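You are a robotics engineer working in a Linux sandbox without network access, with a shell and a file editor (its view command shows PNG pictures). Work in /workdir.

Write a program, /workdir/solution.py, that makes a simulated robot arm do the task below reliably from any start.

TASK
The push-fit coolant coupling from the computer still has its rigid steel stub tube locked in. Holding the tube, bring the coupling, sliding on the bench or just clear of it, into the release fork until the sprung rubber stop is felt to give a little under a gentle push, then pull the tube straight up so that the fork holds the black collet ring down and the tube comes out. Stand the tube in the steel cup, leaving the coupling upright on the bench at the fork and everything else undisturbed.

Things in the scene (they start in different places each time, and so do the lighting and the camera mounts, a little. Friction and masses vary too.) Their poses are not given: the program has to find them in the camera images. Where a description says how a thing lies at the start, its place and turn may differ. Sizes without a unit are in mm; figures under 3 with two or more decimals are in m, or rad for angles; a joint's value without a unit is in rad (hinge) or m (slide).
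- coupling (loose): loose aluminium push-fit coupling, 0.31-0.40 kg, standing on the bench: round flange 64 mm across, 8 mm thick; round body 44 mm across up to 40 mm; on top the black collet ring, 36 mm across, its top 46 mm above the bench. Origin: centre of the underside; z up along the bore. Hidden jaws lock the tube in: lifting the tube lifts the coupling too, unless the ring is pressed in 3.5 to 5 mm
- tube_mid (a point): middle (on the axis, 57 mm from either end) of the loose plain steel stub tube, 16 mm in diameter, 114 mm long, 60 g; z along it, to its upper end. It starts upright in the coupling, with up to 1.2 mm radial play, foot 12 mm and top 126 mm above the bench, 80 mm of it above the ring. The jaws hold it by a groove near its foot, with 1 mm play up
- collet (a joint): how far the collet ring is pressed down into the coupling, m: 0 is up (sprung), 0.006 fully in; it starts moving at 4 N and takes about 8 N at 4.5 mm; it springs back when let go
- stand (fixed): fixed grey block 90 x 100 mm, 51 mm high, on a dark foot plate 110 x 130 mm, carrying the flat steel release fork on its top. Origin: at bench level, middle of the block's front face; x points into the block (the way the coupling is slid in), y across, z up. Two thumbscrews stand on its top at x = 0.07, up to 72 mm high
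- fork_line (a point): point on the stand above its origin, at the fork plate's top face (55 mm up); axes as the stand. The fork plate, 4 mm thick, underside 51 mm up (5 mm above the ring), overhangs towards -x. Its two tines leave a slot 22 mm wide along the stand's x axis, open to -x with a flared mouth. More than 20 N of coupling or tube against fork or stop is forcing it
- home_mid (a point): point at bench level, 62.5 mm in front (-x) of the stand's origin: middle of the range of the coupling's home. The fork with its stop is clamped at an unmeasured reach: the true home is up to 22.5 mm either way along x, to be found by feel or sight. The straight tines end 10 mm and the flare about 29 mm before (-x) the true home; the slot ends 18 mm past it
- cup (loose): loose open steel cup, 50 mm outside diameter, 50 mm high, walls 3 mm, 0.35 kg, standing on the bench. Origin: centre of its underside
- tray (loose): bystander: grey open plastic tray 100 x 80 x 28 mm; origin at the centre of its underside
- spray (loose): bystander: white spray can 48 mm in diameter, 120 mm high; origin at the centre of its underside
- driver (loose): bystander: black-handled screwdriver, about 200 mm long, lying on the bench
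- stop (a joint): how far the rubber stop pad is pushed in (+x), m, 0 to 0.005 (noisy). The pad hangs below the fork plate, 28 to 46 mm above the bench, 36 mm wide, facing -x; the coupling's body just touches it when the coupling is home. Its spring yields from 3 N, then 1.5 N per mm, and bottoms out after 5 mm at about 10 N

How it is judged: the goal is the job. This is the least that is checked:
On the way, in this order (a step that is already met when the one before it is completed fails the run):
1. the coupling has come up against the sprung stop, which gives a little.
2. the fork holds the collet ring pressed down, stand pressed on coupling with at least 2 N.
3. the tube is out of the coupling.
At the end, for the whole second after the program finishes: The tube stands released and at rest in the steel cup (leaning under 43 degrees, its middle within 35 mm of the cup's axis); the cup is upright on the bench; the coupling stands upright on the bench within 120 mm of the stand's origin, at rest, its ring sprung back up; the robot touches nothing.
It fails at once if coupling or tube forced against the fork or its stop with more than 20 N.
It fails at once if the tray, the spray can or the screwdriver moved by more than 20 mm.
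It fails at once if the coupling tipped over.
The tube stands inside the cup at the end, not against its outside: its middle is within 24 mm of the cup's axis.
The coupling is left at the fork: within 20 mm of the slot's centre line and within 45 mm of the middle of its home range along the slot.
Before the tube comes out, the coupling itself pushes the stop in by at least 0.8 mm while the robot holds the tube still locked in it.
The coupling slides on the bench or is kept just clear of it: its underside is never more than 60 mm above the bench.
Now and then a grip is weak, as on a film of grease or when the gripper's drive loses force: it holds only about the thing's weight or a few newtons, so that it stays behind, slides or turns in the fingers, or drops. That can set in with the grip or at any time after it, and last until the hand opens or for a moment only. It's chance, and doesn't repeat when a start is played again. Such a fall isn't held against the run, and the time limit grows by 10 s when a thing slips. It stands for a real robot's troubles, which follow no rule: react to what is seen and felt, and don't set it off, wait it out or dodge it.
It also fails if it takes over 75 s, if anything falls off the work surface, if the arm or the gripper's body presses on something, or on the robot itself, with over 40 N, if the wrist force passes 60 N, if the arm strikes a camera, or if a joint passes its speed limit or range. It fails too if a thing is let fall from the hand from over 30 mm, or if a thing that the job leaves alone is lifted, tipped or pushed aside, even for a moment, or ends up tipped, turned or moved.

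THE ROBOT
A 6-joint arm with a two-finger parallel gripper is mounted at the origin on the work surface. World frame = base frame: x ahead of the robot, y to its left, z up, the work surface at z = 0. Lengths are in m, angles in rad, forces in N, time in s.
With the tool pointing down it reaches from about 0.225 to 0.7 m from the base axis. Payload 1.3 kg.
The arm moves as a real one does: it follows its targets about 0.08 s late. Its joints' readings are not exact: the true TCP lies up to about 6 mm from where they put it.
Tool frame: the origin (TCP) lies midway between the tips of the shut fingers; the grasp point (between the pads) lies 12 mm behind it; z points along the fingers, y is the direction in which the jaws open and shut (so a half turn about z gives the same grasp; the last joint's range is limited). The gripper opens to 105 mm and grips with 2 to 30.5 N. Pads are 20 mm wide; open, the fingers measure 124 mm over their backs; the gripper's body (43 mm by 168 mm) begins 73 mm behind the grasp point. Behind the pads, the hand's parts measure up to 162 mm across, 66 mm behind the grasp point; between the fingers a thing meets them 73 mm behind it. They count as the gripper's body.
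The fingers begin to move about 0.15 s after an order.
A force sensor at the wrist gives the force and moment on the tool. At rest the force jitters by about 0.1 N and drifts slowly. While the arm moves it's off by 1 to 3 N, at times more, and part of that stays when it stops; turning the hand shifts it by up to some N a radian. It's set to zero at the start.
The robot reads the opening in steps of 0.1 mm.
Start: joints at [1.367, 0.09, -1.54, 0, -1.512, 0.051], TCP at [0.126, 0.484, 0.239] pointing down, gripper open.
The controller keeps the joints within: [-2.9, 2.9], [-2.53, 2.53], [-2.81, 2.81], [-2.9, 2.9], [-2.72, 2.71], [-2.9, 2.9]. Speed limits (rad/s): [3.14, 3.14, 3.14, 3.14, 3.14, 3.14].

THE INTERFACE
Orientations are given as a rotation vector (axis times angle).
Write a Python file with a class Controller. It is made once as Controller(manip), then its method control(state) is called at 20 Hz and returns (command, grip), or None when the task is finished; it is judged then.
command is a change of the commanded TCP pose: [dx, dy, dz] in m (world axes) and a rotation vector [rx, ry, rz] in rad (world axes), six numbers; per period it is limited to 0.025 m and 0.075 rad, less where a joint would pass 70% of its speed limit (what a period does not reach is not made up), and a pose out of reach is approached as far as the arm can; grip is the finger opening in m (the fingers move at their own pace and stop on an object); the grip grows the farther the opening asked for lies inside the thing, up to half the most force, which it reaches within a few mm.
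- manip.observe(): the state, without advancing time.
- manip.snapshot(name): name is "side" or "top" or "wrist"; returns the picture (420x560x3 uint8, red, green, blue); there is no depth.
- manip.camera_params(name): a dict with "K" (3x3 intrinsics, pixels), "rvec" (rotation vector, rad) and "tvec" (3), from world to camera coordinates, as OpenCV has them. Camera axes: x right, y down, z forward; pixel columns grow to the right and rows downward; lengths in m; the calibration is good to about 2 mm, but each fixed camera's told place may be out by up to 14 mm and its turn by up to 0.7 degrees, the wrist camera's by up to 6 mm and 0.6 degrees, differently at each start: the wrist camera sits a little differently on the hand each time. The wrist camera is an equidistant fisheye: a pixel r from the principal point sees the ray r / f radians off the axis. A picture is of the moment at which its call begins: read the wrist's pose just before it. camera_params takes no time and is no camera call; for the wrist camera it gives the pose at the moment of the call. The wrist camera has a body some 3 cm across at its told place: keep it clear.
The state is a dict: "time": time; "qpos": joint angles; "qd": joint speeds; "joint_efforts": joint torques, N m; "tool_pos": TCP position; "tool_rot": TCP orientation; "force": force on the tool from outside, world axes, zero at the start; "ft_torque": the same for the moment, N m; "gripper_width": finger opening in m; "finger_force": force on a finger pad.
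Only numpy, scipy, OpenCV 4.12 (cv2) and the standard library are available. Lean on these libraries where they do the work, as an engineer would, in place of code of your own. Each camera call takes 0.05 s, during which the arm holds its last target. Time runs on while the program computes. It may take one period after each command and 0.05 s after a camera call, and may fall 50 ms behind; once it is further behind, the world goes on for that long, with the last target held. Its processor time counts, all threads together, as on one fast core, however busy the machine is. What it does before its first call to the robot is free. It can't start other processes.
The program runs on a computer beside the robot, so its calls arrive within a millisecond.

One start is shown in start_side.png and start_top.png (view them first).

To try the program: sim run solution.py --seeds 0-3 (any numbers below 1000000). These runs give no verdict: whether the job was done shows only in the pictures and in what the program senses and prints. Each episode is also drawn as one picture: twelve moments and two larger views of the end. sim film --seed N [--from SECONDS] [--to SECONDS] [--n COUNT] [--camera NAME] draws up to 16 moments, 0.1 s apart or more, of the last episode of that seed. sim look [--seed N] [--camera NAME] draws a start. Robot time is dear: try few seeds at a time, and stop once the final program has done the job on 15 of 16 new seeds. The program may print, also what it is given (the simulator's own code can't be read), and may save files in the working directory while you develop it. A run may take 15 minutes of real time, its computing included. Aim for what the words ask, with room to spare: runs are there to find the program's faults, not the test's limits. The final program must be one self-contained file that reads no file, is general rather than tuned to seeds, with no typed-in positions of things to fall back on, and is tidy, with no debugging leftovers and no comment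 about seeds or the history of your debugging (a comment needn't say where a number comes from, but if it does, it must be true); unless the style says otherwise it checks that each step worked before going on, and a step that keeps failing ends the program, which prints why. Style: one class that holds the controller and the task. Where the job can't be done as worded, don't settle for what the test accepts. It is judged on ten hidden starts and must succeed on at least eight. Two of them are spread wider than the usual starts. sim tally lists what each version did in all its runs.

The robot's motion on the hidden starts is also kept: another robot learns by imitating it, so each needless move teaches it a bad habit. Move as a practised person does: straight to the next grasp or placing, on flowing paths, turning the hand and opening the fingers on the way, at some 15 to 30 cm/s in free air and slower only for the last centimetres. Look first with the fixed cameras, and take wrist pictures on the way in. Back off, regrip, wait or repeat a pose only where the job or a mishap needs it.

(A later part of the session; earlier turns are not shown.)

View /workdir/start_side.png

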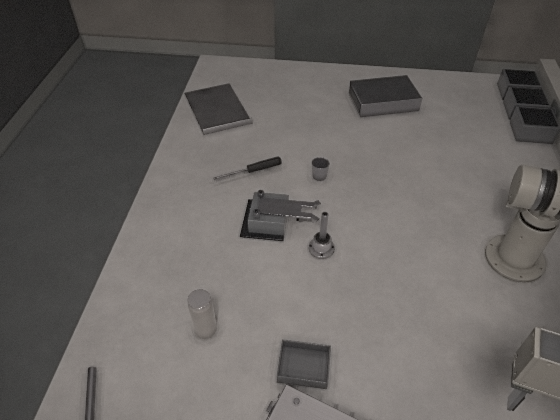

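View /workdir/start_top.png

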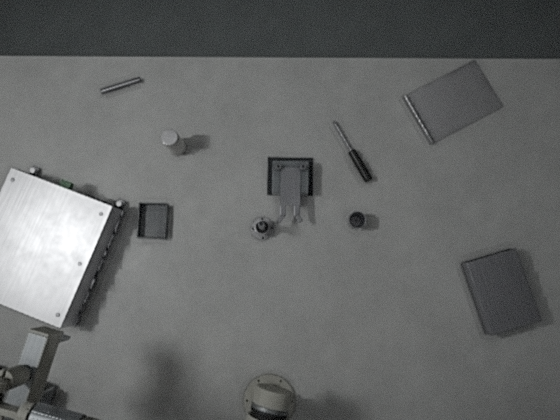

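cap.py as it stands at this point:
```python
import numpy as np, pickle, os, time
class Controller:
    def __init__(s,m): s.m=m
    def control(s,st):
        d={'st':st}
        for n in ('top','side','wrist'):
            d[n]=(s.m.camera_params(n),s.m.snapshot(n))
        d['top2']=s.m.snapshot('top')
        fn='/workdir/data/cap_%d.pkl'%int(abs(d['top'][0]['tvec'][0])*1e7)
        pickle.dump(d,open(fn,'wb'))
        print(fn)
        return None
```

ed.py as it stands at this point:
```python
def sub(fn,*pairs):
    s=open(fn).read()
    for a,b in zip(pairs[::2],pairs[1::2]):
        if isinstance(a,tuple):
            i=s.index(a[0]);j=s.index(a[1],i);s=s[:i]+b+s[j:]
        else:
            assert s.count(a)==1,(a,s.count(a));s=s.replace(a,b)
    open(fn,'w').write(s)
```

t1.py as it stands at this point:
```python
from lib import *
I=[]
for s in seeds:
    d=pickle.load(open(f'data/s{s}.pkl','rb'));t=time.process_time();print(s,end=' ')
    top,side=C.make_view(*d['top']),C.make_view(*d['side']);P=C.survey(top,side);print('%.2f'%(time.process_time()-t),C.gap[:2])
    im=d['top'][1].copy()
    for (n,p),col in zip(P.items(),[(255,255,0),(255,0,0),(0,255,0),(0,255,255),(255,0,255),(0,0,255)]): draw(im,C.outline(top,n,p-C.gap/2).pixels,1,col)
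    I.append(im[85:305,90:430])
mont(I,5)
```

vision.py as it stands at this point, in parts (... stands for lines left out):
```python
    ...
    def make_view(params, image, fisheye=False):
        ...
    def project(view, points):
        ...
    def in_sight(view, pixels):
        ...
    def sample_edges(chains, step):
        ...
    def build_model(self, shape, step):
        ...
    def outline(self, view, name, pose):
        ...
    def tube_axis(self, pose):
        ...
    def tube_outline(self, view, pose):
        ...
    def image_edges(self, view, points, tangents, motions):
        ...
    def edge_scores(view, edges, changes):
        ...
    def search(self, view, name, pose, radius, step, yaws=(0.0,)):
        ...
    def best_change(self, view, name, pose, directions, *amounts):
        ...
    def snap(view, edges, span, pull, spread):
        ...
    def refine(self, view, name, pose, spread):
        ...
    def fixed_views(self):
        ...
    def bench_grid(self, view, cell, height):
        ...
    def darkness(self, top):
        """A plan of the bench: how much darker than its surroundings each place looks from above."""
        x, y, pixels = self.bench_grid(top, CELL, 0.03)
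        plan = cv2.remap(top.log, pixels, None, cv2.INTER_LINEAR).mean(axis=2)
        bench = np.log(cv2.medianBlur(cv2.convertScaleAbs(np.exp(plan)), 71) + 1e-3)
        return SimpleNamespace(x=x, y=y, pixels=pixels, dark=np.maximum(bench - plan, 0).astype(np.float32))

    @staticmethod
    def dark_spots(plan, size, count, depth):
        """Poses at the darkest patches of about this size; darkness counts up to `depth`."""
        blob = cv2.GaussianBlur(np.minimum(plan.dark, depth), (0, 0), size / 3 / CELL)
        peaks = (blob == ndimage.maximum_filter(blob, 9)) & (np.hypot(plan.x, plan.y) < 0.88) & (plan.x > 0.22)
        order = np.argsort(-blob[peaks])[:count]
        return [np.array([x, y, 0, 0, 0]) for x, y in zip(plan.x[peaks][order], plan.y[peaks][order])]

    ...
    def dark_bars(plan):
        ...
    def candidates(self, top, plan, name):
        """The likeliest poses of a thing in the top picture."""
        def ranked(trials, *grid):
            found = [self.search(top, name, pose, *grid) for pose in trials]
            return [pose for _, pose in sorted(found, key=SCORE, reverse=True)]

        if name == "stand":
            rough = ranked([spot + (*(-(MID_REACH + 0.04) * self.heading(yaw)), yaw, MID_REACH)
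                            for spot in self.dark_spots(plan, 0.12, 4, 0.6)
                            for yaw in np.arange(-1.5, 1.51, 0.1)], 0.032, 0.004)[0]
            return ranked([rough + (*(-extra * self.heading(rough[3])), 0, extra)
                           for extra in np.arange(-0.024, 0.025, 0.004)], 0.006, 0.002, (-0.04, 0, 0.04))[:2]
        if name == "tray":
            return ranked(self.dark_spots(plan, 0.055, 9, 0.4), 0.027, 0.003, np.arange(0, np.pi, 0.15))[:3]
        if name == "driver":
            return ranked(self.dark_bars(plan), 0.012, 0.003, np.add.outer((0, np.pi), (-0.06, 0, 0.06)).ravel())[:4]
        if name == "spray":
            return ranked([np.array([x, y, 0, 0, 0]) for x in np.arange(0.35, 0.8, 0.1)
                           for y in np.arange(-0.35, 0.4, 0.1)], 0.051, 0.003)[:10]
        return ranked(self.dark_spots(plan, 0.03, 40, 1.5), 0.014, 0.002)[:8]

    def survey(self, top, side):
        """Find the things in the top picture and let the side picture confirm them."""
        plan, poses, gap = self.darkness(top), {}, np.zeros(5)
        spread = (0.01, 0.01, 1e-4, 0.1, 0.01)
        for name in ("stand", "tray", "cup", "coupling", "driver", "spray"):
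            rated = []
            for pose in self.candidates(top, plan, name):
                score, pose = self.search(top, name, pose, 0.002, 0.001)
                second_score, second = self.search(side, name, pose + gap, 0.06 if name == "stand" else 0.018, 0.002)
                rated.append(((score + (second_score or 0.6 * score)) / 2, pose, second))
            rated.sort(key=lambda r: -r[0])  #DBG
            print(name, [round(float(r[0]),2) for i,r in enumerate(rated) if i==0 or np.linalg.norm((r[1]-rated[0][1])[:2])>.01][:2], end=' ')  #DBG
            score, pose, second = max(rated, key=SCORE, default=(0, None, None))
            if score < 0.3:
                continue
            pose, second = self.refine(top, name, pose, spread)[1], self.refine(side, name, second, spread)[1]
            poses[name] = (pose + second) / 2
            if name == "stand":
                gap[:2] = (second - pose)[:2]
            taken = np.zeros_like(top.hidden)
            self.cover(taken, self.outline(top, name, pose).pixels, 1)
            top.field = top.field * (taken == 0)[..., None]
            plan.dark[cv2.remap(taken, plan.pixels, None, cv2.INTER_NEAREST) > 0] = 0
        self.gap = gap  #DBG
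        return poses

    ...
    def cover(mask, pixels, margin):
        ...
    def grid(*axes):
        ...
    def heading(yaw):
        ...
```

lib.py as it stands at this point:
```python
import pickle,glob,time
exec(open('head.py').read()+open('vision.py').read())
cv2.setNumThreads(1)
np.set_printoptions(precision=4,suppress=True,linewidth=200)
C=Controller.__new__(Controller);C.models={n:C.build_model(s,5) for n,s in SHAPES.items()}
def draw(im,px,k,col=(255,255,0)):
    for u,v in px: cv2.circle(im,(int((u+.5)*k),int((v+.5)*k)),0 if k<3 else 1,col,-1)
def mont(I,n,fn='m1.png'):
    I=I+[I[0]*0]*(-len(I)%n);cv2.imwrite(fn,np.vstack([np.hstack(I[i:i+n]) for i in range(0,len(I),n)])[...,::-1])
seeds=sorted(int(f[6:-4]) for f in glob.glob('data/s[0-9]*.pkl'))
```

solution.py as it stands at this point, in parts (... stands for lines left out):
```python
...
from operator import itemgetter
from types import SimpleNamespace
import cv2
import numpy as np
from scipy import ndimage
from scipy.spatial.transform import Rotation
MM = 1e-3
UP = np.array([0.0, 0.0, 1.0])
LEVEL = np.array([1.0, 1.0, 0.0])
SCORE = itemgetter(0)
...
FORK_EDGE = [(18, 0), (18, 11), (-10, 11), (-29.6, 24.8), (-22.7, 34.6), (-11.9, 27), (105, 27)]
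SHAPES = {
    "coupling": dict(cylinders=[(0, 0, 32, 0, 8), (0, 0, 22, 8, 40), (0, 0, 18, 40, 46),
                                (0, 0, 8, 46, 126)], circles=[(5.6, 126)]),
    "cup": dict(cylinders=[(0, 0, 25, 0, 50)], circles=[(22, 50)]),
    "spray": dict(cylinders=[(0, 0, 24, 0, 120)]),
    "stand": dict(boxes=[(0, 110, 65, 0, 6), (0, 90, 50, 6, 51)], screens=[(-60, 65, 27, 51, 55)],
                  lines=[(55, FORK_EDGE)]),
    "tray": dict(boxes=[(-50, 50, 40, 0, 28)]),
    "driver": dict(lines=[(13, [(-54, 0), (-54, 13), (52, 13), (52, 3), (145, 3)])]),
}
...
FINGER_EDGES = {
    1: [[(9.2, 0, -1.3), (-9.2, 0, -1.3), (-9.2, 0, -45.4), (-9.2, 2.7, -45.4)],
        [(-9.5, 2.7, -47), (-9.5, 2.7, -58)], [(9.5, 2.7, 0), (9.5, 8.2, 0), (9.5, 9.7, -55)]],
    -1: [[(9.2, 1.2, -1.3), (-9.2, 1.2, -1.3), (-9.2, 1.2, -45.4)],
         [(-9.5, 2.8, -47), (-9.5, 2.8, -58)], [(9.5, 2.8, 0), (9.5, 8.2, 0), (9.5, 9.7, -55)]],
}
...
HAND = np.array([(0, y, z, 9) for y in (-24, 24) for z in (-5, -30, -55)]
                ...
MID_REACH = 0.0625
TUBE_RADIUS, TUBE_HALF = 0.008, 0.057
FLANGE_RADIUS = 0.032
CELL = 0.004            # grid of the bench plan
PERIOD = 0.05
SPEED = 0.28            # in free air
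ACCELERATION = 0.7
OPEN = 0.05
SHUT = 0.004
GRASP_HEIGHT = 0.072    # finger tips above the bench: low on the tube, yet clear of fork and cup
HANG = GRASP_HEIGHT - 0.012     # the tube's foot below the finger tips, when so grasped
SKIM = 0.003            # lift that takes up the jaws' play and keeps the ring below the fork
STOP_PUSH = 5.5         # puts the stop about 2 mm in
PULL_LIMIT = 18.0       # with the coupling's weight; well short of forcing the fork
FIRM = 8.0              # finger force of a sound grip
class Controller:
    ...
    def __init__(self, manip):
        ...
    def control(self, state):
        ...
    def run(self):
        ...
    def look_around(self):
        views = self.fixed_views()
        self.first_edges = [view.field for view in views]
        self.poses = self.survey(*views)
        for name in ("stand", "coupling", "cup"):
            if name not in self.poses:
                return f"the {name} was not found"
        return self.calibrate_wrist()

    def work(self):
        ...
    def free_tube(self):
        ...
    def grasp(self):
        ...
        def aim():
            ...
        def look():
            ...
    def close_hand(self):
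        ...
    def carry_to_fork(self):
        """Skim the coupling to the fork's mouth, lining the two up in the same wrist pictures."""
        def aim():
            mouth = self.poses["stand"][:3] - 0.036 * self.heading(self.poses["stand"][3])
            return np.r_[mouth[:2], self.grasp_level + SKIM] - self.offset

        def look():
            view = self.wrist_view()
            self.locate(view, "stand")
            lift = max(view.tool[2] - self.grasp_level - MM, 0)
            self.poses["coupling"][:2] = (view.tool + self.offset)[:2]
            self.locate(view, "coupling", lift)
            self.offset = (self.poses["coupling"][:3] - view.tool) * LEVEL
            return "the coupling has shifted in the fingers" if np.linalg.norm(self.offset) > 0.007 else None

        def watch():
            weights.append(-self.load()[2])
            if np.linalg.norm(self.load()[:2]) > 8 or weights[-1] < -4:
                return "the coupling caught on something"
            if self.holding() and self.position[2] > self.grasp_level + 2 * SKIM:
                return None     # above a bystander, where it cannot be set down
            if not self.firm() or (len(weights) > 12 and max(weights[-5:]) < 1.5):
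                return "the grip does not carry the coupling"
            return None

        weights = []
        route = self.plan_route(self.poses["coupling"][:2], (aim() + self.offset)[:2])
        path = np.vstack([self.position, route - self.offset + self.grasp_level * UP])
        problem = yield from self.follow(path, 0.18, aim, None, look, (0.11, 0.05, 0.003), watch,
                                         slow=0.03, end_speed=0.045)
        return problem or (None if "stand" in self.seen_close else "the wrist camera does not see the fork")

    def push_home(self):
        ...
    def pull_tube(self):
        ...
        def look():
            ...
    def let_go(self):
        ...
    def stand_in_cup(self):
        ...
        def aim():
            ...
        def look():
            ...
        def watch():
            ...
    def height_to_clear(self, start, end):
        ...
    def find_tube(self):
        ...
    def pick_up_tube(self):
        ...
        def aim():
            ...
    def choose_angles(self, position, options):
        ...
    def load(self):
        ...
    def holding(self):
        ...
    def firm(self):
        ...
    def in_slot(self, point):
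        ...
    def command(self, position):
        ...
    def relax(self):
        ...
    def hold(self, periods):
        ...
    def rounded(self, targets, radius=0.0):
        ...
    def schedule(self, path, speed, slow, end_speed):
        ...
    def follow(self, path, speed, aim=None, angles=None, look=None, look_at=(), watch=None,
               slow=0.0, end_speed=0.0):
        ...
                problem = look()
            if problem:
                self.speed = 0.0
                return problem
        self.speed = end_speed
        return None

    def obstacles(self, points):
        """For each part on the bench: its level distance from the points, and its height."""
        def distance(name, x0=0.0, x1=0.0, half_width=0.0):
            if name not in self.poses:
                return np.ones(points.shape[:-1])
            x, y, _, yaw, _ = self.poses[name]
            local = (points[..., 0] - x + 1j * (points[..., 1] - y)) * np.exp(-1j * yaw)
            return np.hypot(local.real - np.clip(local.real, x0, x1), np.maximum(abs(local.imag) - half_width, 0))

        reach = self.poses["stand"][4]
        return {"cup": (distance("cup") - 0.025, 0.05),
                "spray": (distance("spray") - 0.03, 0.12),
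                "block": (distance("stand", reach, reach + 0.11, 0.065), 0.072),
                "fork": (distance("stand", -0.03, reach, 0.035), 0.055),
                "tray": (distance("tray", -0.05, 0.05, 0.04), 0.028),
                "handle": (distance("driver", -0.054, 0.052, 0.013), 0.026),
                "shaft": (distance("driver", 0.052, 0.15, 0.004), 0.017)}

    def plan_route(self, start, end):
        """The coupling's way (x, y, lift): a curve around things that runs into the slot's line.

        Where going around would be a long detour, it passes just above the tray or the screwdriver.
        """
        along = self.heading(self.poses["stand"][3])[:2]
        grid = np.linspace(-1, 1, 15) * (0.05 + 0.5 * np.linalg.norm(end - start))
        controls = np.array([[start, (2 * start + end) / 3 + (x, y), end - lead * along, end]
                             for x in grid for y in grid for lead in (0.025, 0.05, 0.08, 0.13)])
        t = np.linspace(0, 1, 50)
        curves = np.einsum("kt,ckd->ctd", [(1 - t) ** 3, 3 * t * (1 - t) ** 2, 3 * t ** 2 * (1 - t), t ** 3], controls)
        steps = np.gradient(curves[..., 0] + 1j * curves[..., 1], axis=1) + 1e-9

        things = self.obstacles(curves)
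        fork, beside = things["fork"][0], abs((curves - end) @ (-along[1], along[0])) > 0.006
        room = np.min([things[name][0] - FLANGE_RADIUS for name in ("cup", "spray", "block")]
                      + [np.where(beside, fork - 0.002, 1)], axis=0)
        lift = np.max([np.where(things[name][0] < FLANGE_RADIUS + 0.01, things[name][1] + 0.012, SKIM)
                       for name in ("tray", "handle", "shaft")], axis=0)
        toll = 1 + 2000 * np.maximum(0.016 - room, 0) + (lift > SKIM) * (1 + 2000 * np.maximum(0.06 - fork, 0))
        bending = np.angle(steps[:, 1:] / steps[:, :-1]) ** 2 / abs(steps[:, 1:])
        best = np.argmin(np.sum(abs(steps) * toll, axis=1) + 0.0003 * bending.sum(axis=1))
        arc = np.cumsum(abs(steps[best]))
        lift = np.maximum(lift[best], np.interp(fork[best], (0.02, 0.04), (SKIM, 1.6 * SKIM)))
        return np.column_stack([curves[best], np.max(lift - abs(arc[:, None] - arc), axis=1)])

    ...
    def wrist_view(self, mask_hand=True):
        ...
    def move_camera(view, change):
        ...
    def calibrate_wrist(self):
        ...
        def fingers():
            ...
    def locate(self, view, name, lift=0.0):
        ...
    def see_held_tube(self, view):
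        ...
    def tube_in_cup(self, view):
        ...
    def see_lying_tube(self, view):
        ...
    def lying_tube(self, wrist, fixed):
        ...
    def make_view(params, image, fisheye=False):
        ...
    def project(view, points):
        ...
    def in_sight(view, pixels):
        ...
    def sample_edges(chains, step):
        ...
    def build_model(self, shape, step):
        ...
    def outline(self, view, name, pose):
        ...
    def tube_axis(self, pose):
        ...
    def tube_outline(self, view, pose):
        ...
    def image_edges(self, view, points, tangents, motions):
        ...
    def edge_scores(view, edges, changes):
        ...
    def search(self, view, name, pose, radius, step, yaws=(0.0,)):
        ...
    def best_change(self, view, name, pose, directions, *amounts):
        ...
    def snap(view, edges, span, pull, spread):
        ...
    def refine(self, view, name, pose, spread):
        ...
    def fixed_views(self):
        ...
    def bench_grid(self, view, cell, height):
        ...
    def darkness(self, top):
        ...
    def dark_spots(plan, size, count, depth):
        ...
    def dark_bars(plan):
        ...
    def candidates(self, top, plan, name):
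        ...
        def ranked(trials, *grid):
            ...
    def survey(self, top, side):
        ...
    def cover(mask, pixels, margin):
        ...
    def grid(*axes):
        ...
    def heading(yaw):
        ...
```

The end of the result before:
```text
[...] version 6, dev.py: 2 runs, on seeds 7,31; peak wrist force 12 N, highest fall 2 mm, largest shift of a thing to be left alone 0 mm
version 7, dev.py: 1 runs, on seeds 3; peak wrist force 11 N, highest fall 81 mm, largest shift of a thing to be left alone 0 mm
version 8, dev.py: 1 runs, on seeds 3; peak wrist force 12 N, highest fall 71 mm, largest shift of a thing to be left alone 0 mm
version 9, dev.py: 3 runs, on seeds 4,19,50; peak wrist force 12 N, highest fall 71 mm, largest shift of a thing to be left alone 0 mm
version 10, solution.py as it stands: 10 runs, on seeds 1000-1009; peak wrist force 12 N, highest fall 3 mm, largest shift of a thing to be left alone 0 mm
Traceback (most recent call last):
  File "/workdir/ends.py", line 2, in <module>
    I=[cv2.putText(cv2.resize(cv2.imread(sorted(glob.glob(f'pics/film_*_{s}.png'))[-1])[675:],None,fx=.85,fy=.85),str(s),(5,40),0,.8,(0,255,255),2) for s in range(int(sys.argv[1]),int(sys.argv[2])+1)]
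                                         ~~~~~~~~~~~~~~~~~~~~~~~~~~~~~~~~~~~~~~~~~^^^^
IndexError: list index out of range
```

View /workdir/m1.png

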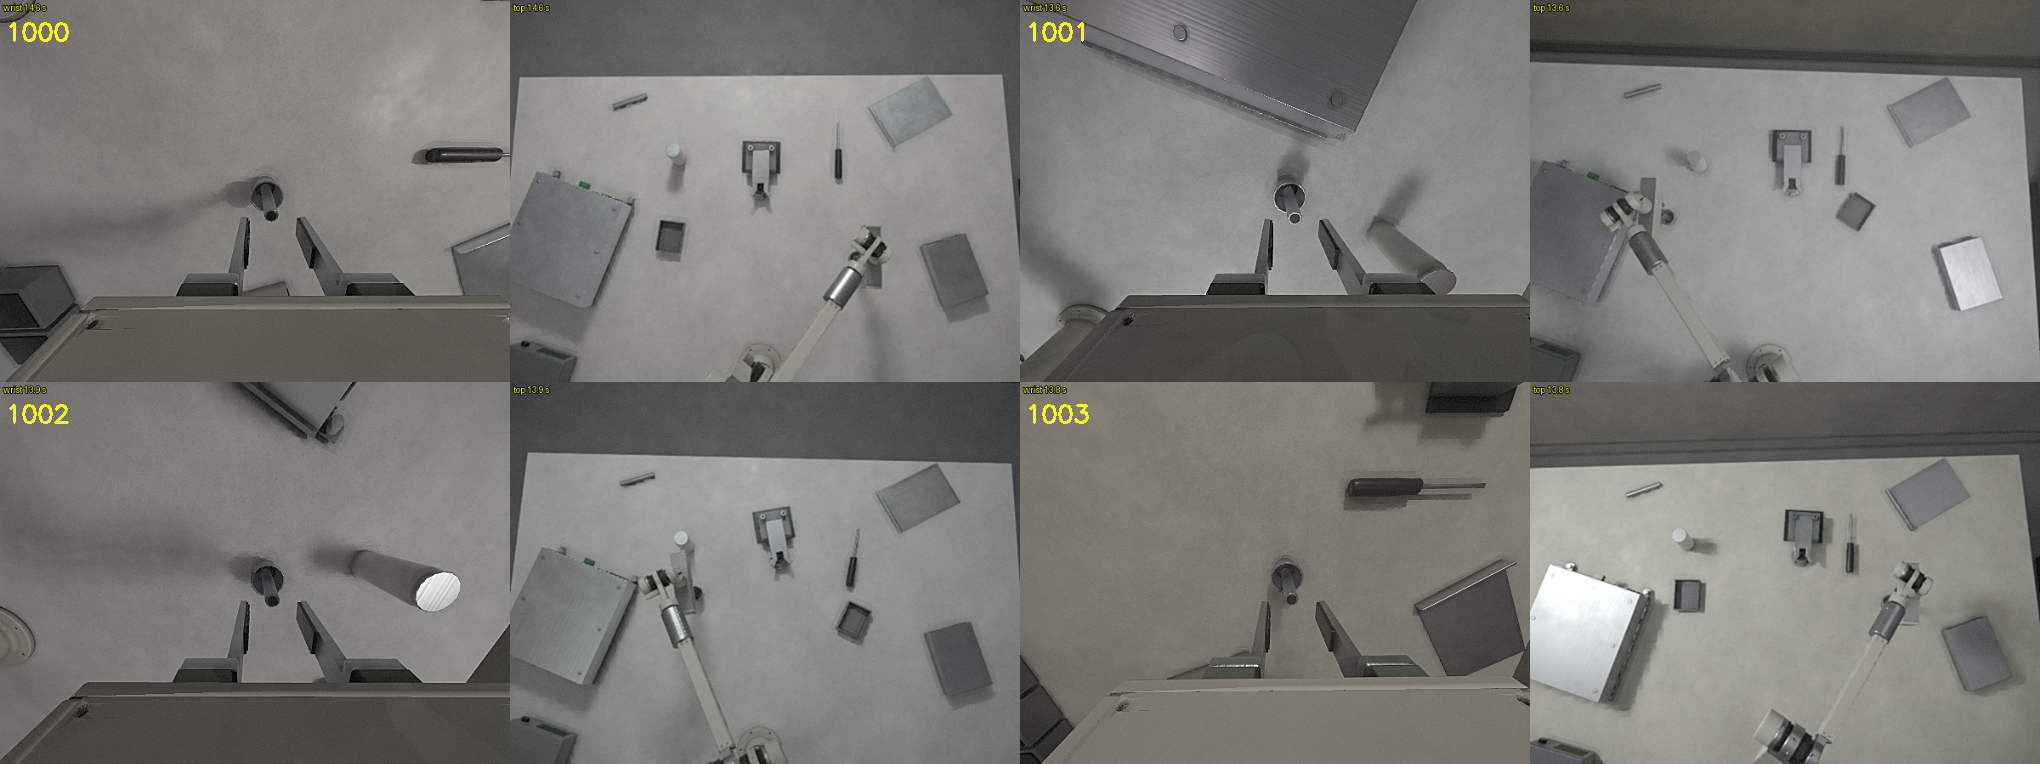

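```bash
cd /workdir; sim run cap.py --seeds 1005 >/dev/null; mv data/cap_*.pkl data/s1005.pkl; cat > t6.py <<'E'
from lib import *
d=pickle.load(open('data/s1005.pkl','rb'));top=C.make_view(*d['top']);plan=C.darkness(top)
print(np.array(C.dark_spots(plan,.12,8,.6))[:,:2],C.candidates(top,plan,'stand'))
dk=cv2.cvtColor(cv2.resize(cv2.convertScaleAbs(plan.dark.T[::-1,::-1]*300),(560,420)),cv2.COLOR_GRAY2BGR)
mont([d['top'][1],d['side'][1],dk],3)
E
python3 t6.py
```

View /workdir/m1.png

```text
[[ 0.252  0.48 ]
 [ 0.376  0.436]
 [ 0.44  -0.312]
 [ 0.32  -0.6  ]
 [ 0.66   0.084]
 [ 0.44  -0.096]
 [ 0.652 -0.296]
 [ 0.564  0.236]] [array([ 0.2601,  0.4686,  0.    , -0.1   ,  0.0865]), array([ 0.29  ,  0.4686,  0.    , -0.1   ,  0.0665])]
```

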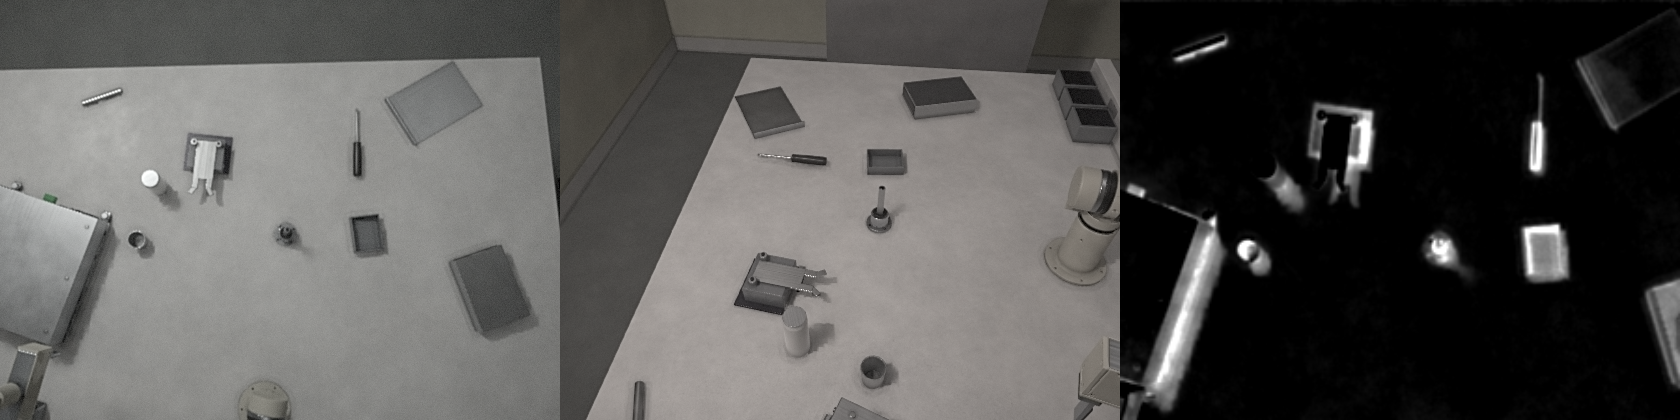

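```bash
cd /workdir; python3 - <<'E'
from ed import sub
sub('vision.py',("    def dark_spots","        peaks ="),'''    def dark_spots(plan, size, count, depth, fill=0.0):
        """Poses at the darkest patches of about this size.

        Darkness counts up to `depth`, and bright gaps narrower than `fill` count as dark.
        """
        dark = ndimage.grey_closing(np.minimum(plan.dark, depth), 1 + round(fill / CELL))
        blob = cv2.GaussianBlur(dark, (0, 0), size / 3 / CELL)
''',
("            rough = ranked(","            return ranked([rough"),'''            score, rough = 0.0, np.zeros(5)
            for spot in self.dark_spots(plan, 0.12, 10, 0.5, fill=0.088):
                for yaw in np.arange(-1.5, 1.51, 0.1):
                    trial = spot + (*(-(MID_REACH + 0.04) * self.heading(yaw)), yaw, MID_REACH)
                    score, rough = max((score, rough), self.search(top, name, trial, 0.056, 0.004), key=SCORE)
                if score > 0.45:
                    break
''',"0.03, 40, 1.5), 0.014, 0.002)","0.03, 60, 1.5), 0.022, 0.002)","0.055, 9, 0.4)","0.055, 12, 0.4)")
E
for s in $(seq 100 259); do for c in top side; do f=$(sim look --seed $s --camera $c | awk '{print $2}'); mv $f looks/$c$s.png; done; done; ls looks | wc -l
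cat > t7.py <<'E'
from lib import *
import io,contextlib,os,re
from multiprocessing import Pool
d=pickle.load(open('data/s3.pkl','rb'))
def feat(im,s):
    g=cv2.GaussianBlur(np.log(im.mean(2).astype('f4')+10),(0,0),1.5);m=np.hypot(*np.gradient(g));return cv2.GaussianBlur(m*m/(m*m+.02**2),(0,0),s)
def reg(c,s):
    fn=f'looks/w{c}{s}.png'
    if os.path.exists(fn): return cv2.imread(fn)
    im=cv2.imread(f'looks/{c}{s}.png')[...,::-1].copy();H=np.eye(3,dtype='f4');m=np.ones((420,560),'f4')
    if c=='top': m[105:300,130:400]=0;m[:35]=0
    else: m[150:380,150:440]=0
    m=cv2.GaussianBlur(m,(0,0),5)
    for sg,mode in((14,1),(7,1),(4,3),(2,3)):
        if mode==1: H[:2]=cv2.findTransformECC(feat(d[c][1],sg)*m,feat(im,sg)*m,H[:2].copy(),1,(3,40,1e-4),None,1)[1]
        else: H=cv2.findTransformECC(feat(d[c][1],sg)*m,feat(im,sg)*m,H,3,(3,30,1e-4),None,1)[1]
    w=cv2.warpPerspective(im,H,(560,420),flags=cv2.WARP_INVERSE_MAP|cv2.INTER_CUBIC,borderMode=cv2.BORDER_REPLICATE);cv2.imwrite(fn,w);return w
def f(s):
    ims=[reg(c,s) for c in('top','side')];V=[C.make_view(d[c][0],i) for c,i in zip(('top','side'),ims)]
    o=io.StringIO();t=time.process_time()
    with contextlib.redirect_stdout(o): P=C.survey(*V)
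    t=time.process_time()-t
    sc={n:eval(v) for n,v in re.findall(r'(\w+) (\[.*?\])',o.getvalue())};im=ims[0].copy()
    for n,col in zip(SHAPES,[(255,0,0),(0,255,0),(255,0,255),(255,255,0),(0,255,255),(0,0,255)]):
        if n in P: draw(im,C.outline(V[0],n,P[n]-C.gap/2).pixels,1,col)
    return s,sc,cv2.putText(im[85:305,90:430].copy(),str(s),(5,210),0,.6,(255,255,0)),t
R=Pool(4).map(f,range(100,260));bad={}
print('time',np.percentile([r[3] for r in R],[50,100]))
for n in SHAPES:
    a=sorted(R,key=lambda r:(r[1][n]+[0])[0]);b=sorted(R,key=lambda r:(r[1][n]+[0])[0]-(r[1][n]+[0,0])[1])
    print(n,'low',[(r[0],r[1][n]) for r in a[:6]],'\n  margin',[(r[0],r[1][n]) for r in b[:6]])
    for r in a[:4]+(b[:6] if n in('cup','coupling') else []): bad[r[0]]=r[2]
mont(list(bad.values()),6)
E
OMP_NUM_THREADS=1 python3 t7.py; cp m1.png m2.png; python3 t1.py | tail -2
```

View /workdir/m2.png

```text
368
time [0.6641 1.1667]
coupling low [(168, [0.39, 0.26]), (167, [0.41, 0.24]), (124, [0.42, 0.21]), (182, [0.42, 0.2]), (249, [0.42, 0.23]), (143, [0.43, 0.24])] 
  margin [(168, [0.39, 0.26]), (167, [0.41, 0.24]), (186, [0.45, 0.27]), (243, [0.46, 0.28]), (249, [0.42, 0.23]), (143, [0.43, 0.24])]
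cup low [(168, [0.58, 0.45]), (257, [0.58, 0.42]), (229, [0.62, 0.49]), (196, [0.64, 0.58]), (123, [0.65, 0.49]), (210, [0.65, 0.49])] 
  margin [(233, [0.65, 0.63]), (195, [0.7, 0.65]), (196, [0.64, 0.58]), (114, [0.7, 0.61]), (157, [0.7, 0.59]), (167, [0.73, 0.62])]
spray low [(201, [0.3, 0.26]), (255, [0.34, 0.26]), (177, [0.35, 0.22]), (165, [0.36, 0.29]), (171, [0.36, 0.31]), (172, [0.36, 0.26])] 
  margin [(168, [0.37, 0.36]), (115, [0.48, 0.45]), (107, [0.42, 0.38]), (201, [0.3, 0.26]), (190, [0.4, 0.36]), (231, [0.4, 0.36])]
stand low [(168, [0.53]), (236, [0.56]), (106, [0.62]), (123, [0.62]), (144, [0.63]), (254, [0.63])] 
  margin [(234, [0.69, 0.67]), (149, [0.67, 0.65]), (130, [0.68, 0.64]), (107, [0.71, 0.66]), (168, [0.53]), (236, [0.56])]
tray low [(220, [0.52, 0.44]), (168, [0.62, 0.37]), (241, [0.64, 0.48]), (121, [0.65, 0.48]), (238, [0.66, 0.44]), (194, [0.67, 0.45])] 
  margin [(125, [0.82, 0.8]), (215, [0.76, 0.74]), (146, [0.69, 0.66]), (231, [0.72, 0.68]), (218, [0.74, 0.66]), (220, [0.52, 0.44])]
driver low [(170, [0.6, 0.56]), (146, [0.65, 0.39]), (218, [0.65]), (224, [0.65, 0.39]), (235, [0.65, 0.42]), (259, [0.65, 0.3])] 
  margin [(251, [0.68, 0.68]), (236, [0.69, 0.68]), (102, [0.67, 0.66]), (117, [0.66, 0.65]), (123, [0.67, 0.66]), (207, [0.75, 0.74])]
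50 stand [0.68] tray [0.73, 0.42] cup [0.74, 0.39] coupling [0.5, 0.24] driver [0.77] spray [0.51, 0.34] 0.87 [0.008  0.0145]
1005 stand [0.75] tray [0.69, 0.49] cup [0.71, 0.58] coupling [0.66, 0.25] driver [0.7] spray [0.63, 0.28] 0.78 [0.0167 0.0285]
```

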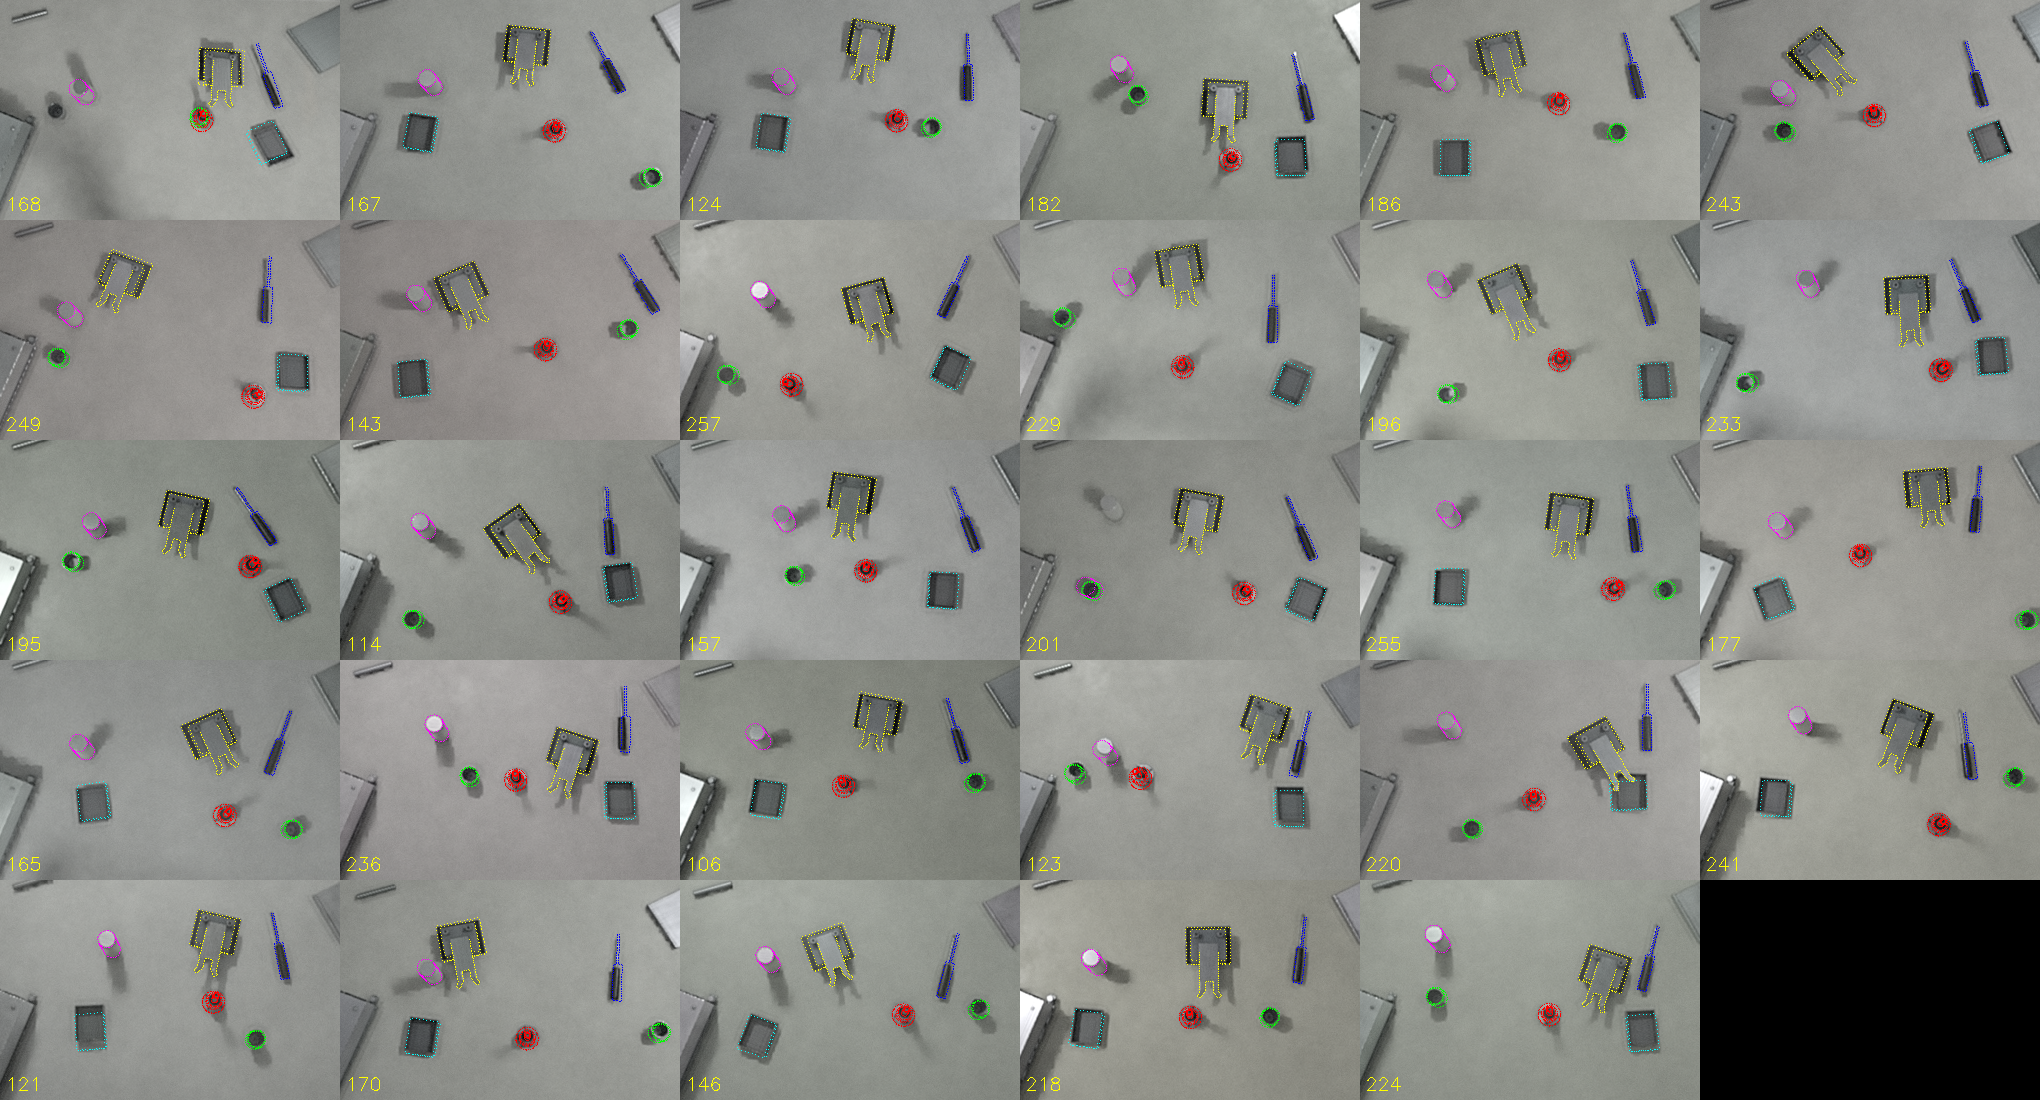

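```bash
cd /workdir; python3 - <<'E'
from ed import sub
sub('vision.py',("        plan, poses, gap = ","            if score < 0.3"),'''        def confirm(name, pose, radius=0.002):
            score, pose = self.search(top, name, pose, radius, 0.001)
            second_score, second = self.search(side, name, pose + gap, 0.06 if name == "stand" else 0.022, 0.002)
            return (score + (second_score or 0.6 * score)) / 2, pose, second

        plan, poses, gap = self.darkness(top), {}, np.zeros(5)
        spread = (0.01, 0.01, 1e-4, 0.1, 0.01)
        for name in ("stand", "tray", "cup", "coupling", "driver", "spray"):
            rated = sorted((confirm(name, pose) for pose in self.candidates(top, plan, name)), key=SCORE)
            if name == "cup":   # the coupling also passes for a cup, but not the other way round
                rated = sorted(rated[-3:], key=lambda r: r[0] - max(confirm("coupling", r[1], 0.008)[0], 0.4))
            print(name, [round(float(r[0]),2) for i,r in enumerate(rated[::-1]) if i==0 or np.linalg.norm((r[1]-rated[-1][1])[:2])>.04][:2], end=' ')  #DBG
            score, pose, second = rated[-1] if rated else (0, None, None)
''')
sub('task.py',("        room = np.min([things","        bending = "),'''        low, can_lift = ("tray", "handle", "shaft"), fork > 0.06
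        room = np.min([things[name][0] - FLANGE_RADIUS for name in ("cup", "spray", "block")]
                      + [np.where(can_lift, 1, things[name][0] - FLANGE_RADIUS) for name in low]
                      + [np.where(beside, fork - 0.002, 1)], axis=0)
        lift = np.max([np.where(can_lift & (things[name][0] < FLANGE_RADIUS + 0.01), things[name][1] + 0.012, SKIM)
                       for name in low], axis=0)
        toll = 1 + 2000 * np.maximum(0.016 - room, 0) + 2 * (lift > SKIM)
''',"np.max(lift - abs(arc[:, None] - arc), axis=1)])","np.max(lift - abs(arc[:, None] - arc), axis=1)]), room[best].min()",
'''"""The coupling's way (x, y, lift): a curve around things that runs into the slot's line.

        Where going''','''"""The coupling's way (x, y, lift) around things into the slot's line, and its least clearance.

        Where going''',
"def plan_route(self, start, end):","def plan_route(self):",
'''        along = self.heading(self.poses["stand"][3])[:2]
''','''        start, end = self.poses["coupling"][:2], self.mouth()
        along = self.heading(self.poses["stand"][3])[:2]
''',
'''route = self.plan_route(self.poses["coupling"][:2], (aim() + self.offset)[:2])''','route, _ = self.plan_route()',
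'''            mouth = self.poses["stand"][:3] - 0.036 * self.heading(self.poses["stand"][3])
            return np.r_[mouth[:2],''','''            return np.r_[self.mouth(),''',
"    def obstacles(",'''    def mouth(self):
        """The point on the slot's line just before the fork's flare."""
        return (self.poses["stand"][:3] - 0.036 * self.heading(self.poses["stand"][3]))[:2]

    def obstacles(''',
'''        return self.calibrate_wrist()''','''        if self.plan_route()[1] < -0.015:
            return "the coupling cannot get into the fork without pushing something aside"
        return self.calibrate_wrist()''')
sub('lib.py',"open('head.py').read()+","open('head.py').read()+open('task.py').read()+")
sub('t7.py',"    return s,sc,","""    C.poses=P;rt,room=C.plan_route();draw(im,C.project(V[0],rt*LEVEL-C.gap[:3]/2),1,(255,255,255));sc['room']=[round(float(room),3)];sc['lift']=[-round(float(rt[:,2].max()),3)]
    sc['detour']=[round(float(np.linalg.norm(rt[0]-rt[-1])-np.linalg.norm(np.diff(rt,axis=0),axis=1).sum()),3)];sc['apart']=[round(float(np.linalg.norm((P['cup']-P['coupling'])[:2])),3)]
    return s,sc,""","for n in SHAPES:\n    a=","for n in [*SHAPES,'room','lift','detour','apart']:\n    a=",",'\\n  margin',[(r[0],r[1][n]) for r in b[:6]])",")","a[:4]+(b[:6] if n in('cup','coupling') else [])","a[:2 if n in SHAPES else 6]")
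E
OMP_NUM_THREADS=1 python3 t7.py; cp m1.png m2.png; python3 t1.py | cut -c1-130
```

View /workdir/m2.png

```text
time [0.6684 1.269 ]
coupling low [(167, [0.41, 0.24]), (124, [0.42, 0.25]), (182, [0.42, 0.22]), (249, [0.42, 0.23]), (143, [0.43, 0.24]), (199, [0.43, 0.25])]
cup low [(168, [0.54, 0.61]), (257, [0.58, 0.39]), (229, [0.62, 0.49]), (196, [0.64, 0.58]), (123, [0.65, 0.49]), (210, [0.65, 0.31])]
spray low [(201, [0.3, 0.29]), (255, [0.34, 0.28]), (177, [0.35, 0.23]), (165, [0.36, 0.29]), (171, [0.36, 0.31]), (172, [0.36, 0.28])]
stand low [(168, [0.53]), (236, [0.56]), (106, [0.62]), (123, [0.62]), (144, [0.63]), (254, [0.63])]
tray low [(220, [0.52, 0.44]), (168, [0.63, 0.37]), (121, [0.65, 0.48]), (209, [0.67, 0.43]), (175, [0.68, 0.49]), (146, [0.69, 0.45])]
driver low [(170, [0.6, 0.57]), (146, [0.65, 0.39]), (218, [0.65]), (224, [0.65, 0.39]), (235, [0.65, 0.42]), (259, [0.65, 0.3])]
room low [(144, [-0.032]), (220, [-0.032]), (189, [0.003]), (130, [0.01]), (240, [0.011]), (102, [0.016])]
lift low [(220, [-0.04]), (100, [-0.005]), (101, [-0.005]), (102, [-0.005]), (103, [-0.005]), (104, [-0.005])]
detour low [(220, [-0.17]), (130, [-0.053]), (189, [-0.047]), (199, [-0.038]), (141, [-0.027]), (188, [-0.025])]
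apart low [(197, [0.082]), (101, [0.085]), (246, [0.097]), (216, [0.098]), (248, [0.098]), (124, [0.099])]
0 stand [0.66] tray [0.79, 0.44] cup [0.66, 0.51] coupling [0.55, 0.29] driver [0.66, 0.17] spray [0.38, 0.26] 0.83 [-0.0186  0.01
1 stand [0.75] tray [0.78, 0.43] cup [0.84, 0.53] coupling [0.62, 0.3] driver [0.81] spray [0.54, 0.32] 0.77 [ 0.0068 -0.0198]
2 stand [0.73] tray [0.84, 0.49] cup [0.84, 0.44] coupling [0.73, 0.23] driver [0.73, 0.31] spray [0.5, 0.26] 0.76 [0.0001 0.0134]
3 stand [0.66] tray [0.64, 0.43] cup [0.75, 0.33] coupling [0.63, 0.22] driver [0.77] spray [0.65, 0.35] 0.80 [0.0003 0.0077]
4 stand [0.7] tray [0.79, 0.4] cup [0.82, 0.46] coupling [0.56, 0.22] driver [0.77] spray [0.38, 0.22] 0.77 [0.0097 0.0059]
5 stand [0.77] tray [0.83, 0.45] cup [0.84, 0.4] coupling [0.69, 0.27] driver [0.8] spray [0.47, 0.35] 0.74 [0.0009 0.0051]
6 stand [0.73] tray [0.83, 0.37] cup [0.8, 0.54] coupling [0.61, 0.16] driver [0.79] spray [0.39, 0.21] 0.79 [0.0047 0.0126]
7 stand [0.65] tray [0.79, 0.45] cup [0.78, 0.29] coupling [0.62, 0.21] driver [0.77] spray [0.47, 0.33] 0.80 [0.003  0.0089]
8 stand [0.72] tray [0.76, 0.46] cup [0.76, 0.48] coupling [0.58, 0.23] driver [0.75] spray [0.48, 0.4] 0.80 [-0.0098 -0.0094]
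9 stand [0.73] tray [0.75, 0.43] cup [0.65, 0.33] coupling [0.57, 0.3] driver [0.71] spray [0.46, 0.3] 0.76 [-0.0149  0.024 ]
10 stand [0.64] tray [0.74, 0.41] cup [0.77, 0.27] coupling [0.58, 0.27] driver [0.79] spray [0.36, 0.3] 0.83 [0.001  0.0195]
11 stand [0.69] tray [0.8, 0.48] cup [0.78, 0.6] coupling [0.67, 0.22] driver [0.73] spray [0.47, 0.3] 0.75 [ 0.0318 -0.0049]
13 stand [0.69] tray [0.79, 0.38] cup [0.83, 0.46] coupling [0.56, 0.22] driver [0.71, 0.3] spray [0.51, 0.33] 0.75 [-0.0225 -0.01
15 stand [0.72] tray [0.77, 0.42] cup [0.73, 0.45] coupling [0.49, 0.24] driver [0.67] spray [0.51, 0.32] 0.75 [-0.0037  0.0021]
19 stand [0.74] tray [0.78, 0.52] cup [0.73, 0.44] coupling [0.5, 0.32] driver [0.79] spray [0.55, 0.41] 0.78 [ 0.008  -0.0148]
28 stand [0.65] tray [0.73, 0.44] cup [0.78, 0.32] coupling [0.52, 0.27] driver [0.74] spray [0.56, 0.28] 0.78 [ 0.0026 -0.0078]
31 stand [0.67] tray [0.8, 0.36] cup [0.67, 0.57] coupling [0.57, 0.23] driver [0.68] spray [0.5, 0.34] 0.84 [-0.0235 -0.0135]
35 stand [0.71] tray [0.82, 0.43] cup [0.78, 0.61] coupling [0.59, 0.21] driver [0.77, 0.36] spray [0.4, 0.31] 0.78 [-0.0088  0.01
44 stand [0.71] tray [0.68, 0.46] cup [0.77, 0.34] coupling [0.59, 0.22] driver [0.71, 0.35] spray [0.59, 0.24] 0.75 [-0.0058 -0.0
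50 stand [0.68] tray [0.73, 0.45] cup [0.74, 0.31] coupling [0.5, 0.24] driver [0.77] spray [0.51, 0.34] 0.87 [0.008  0.0145]
1005 stand [0.75] tray [0.69, 0.49] cup [0.71, 0.58] coupling [0.66, 0.25] driver [0.7] spray [0.63, 0.28] 0.75 [0.0167 0.0285]
```

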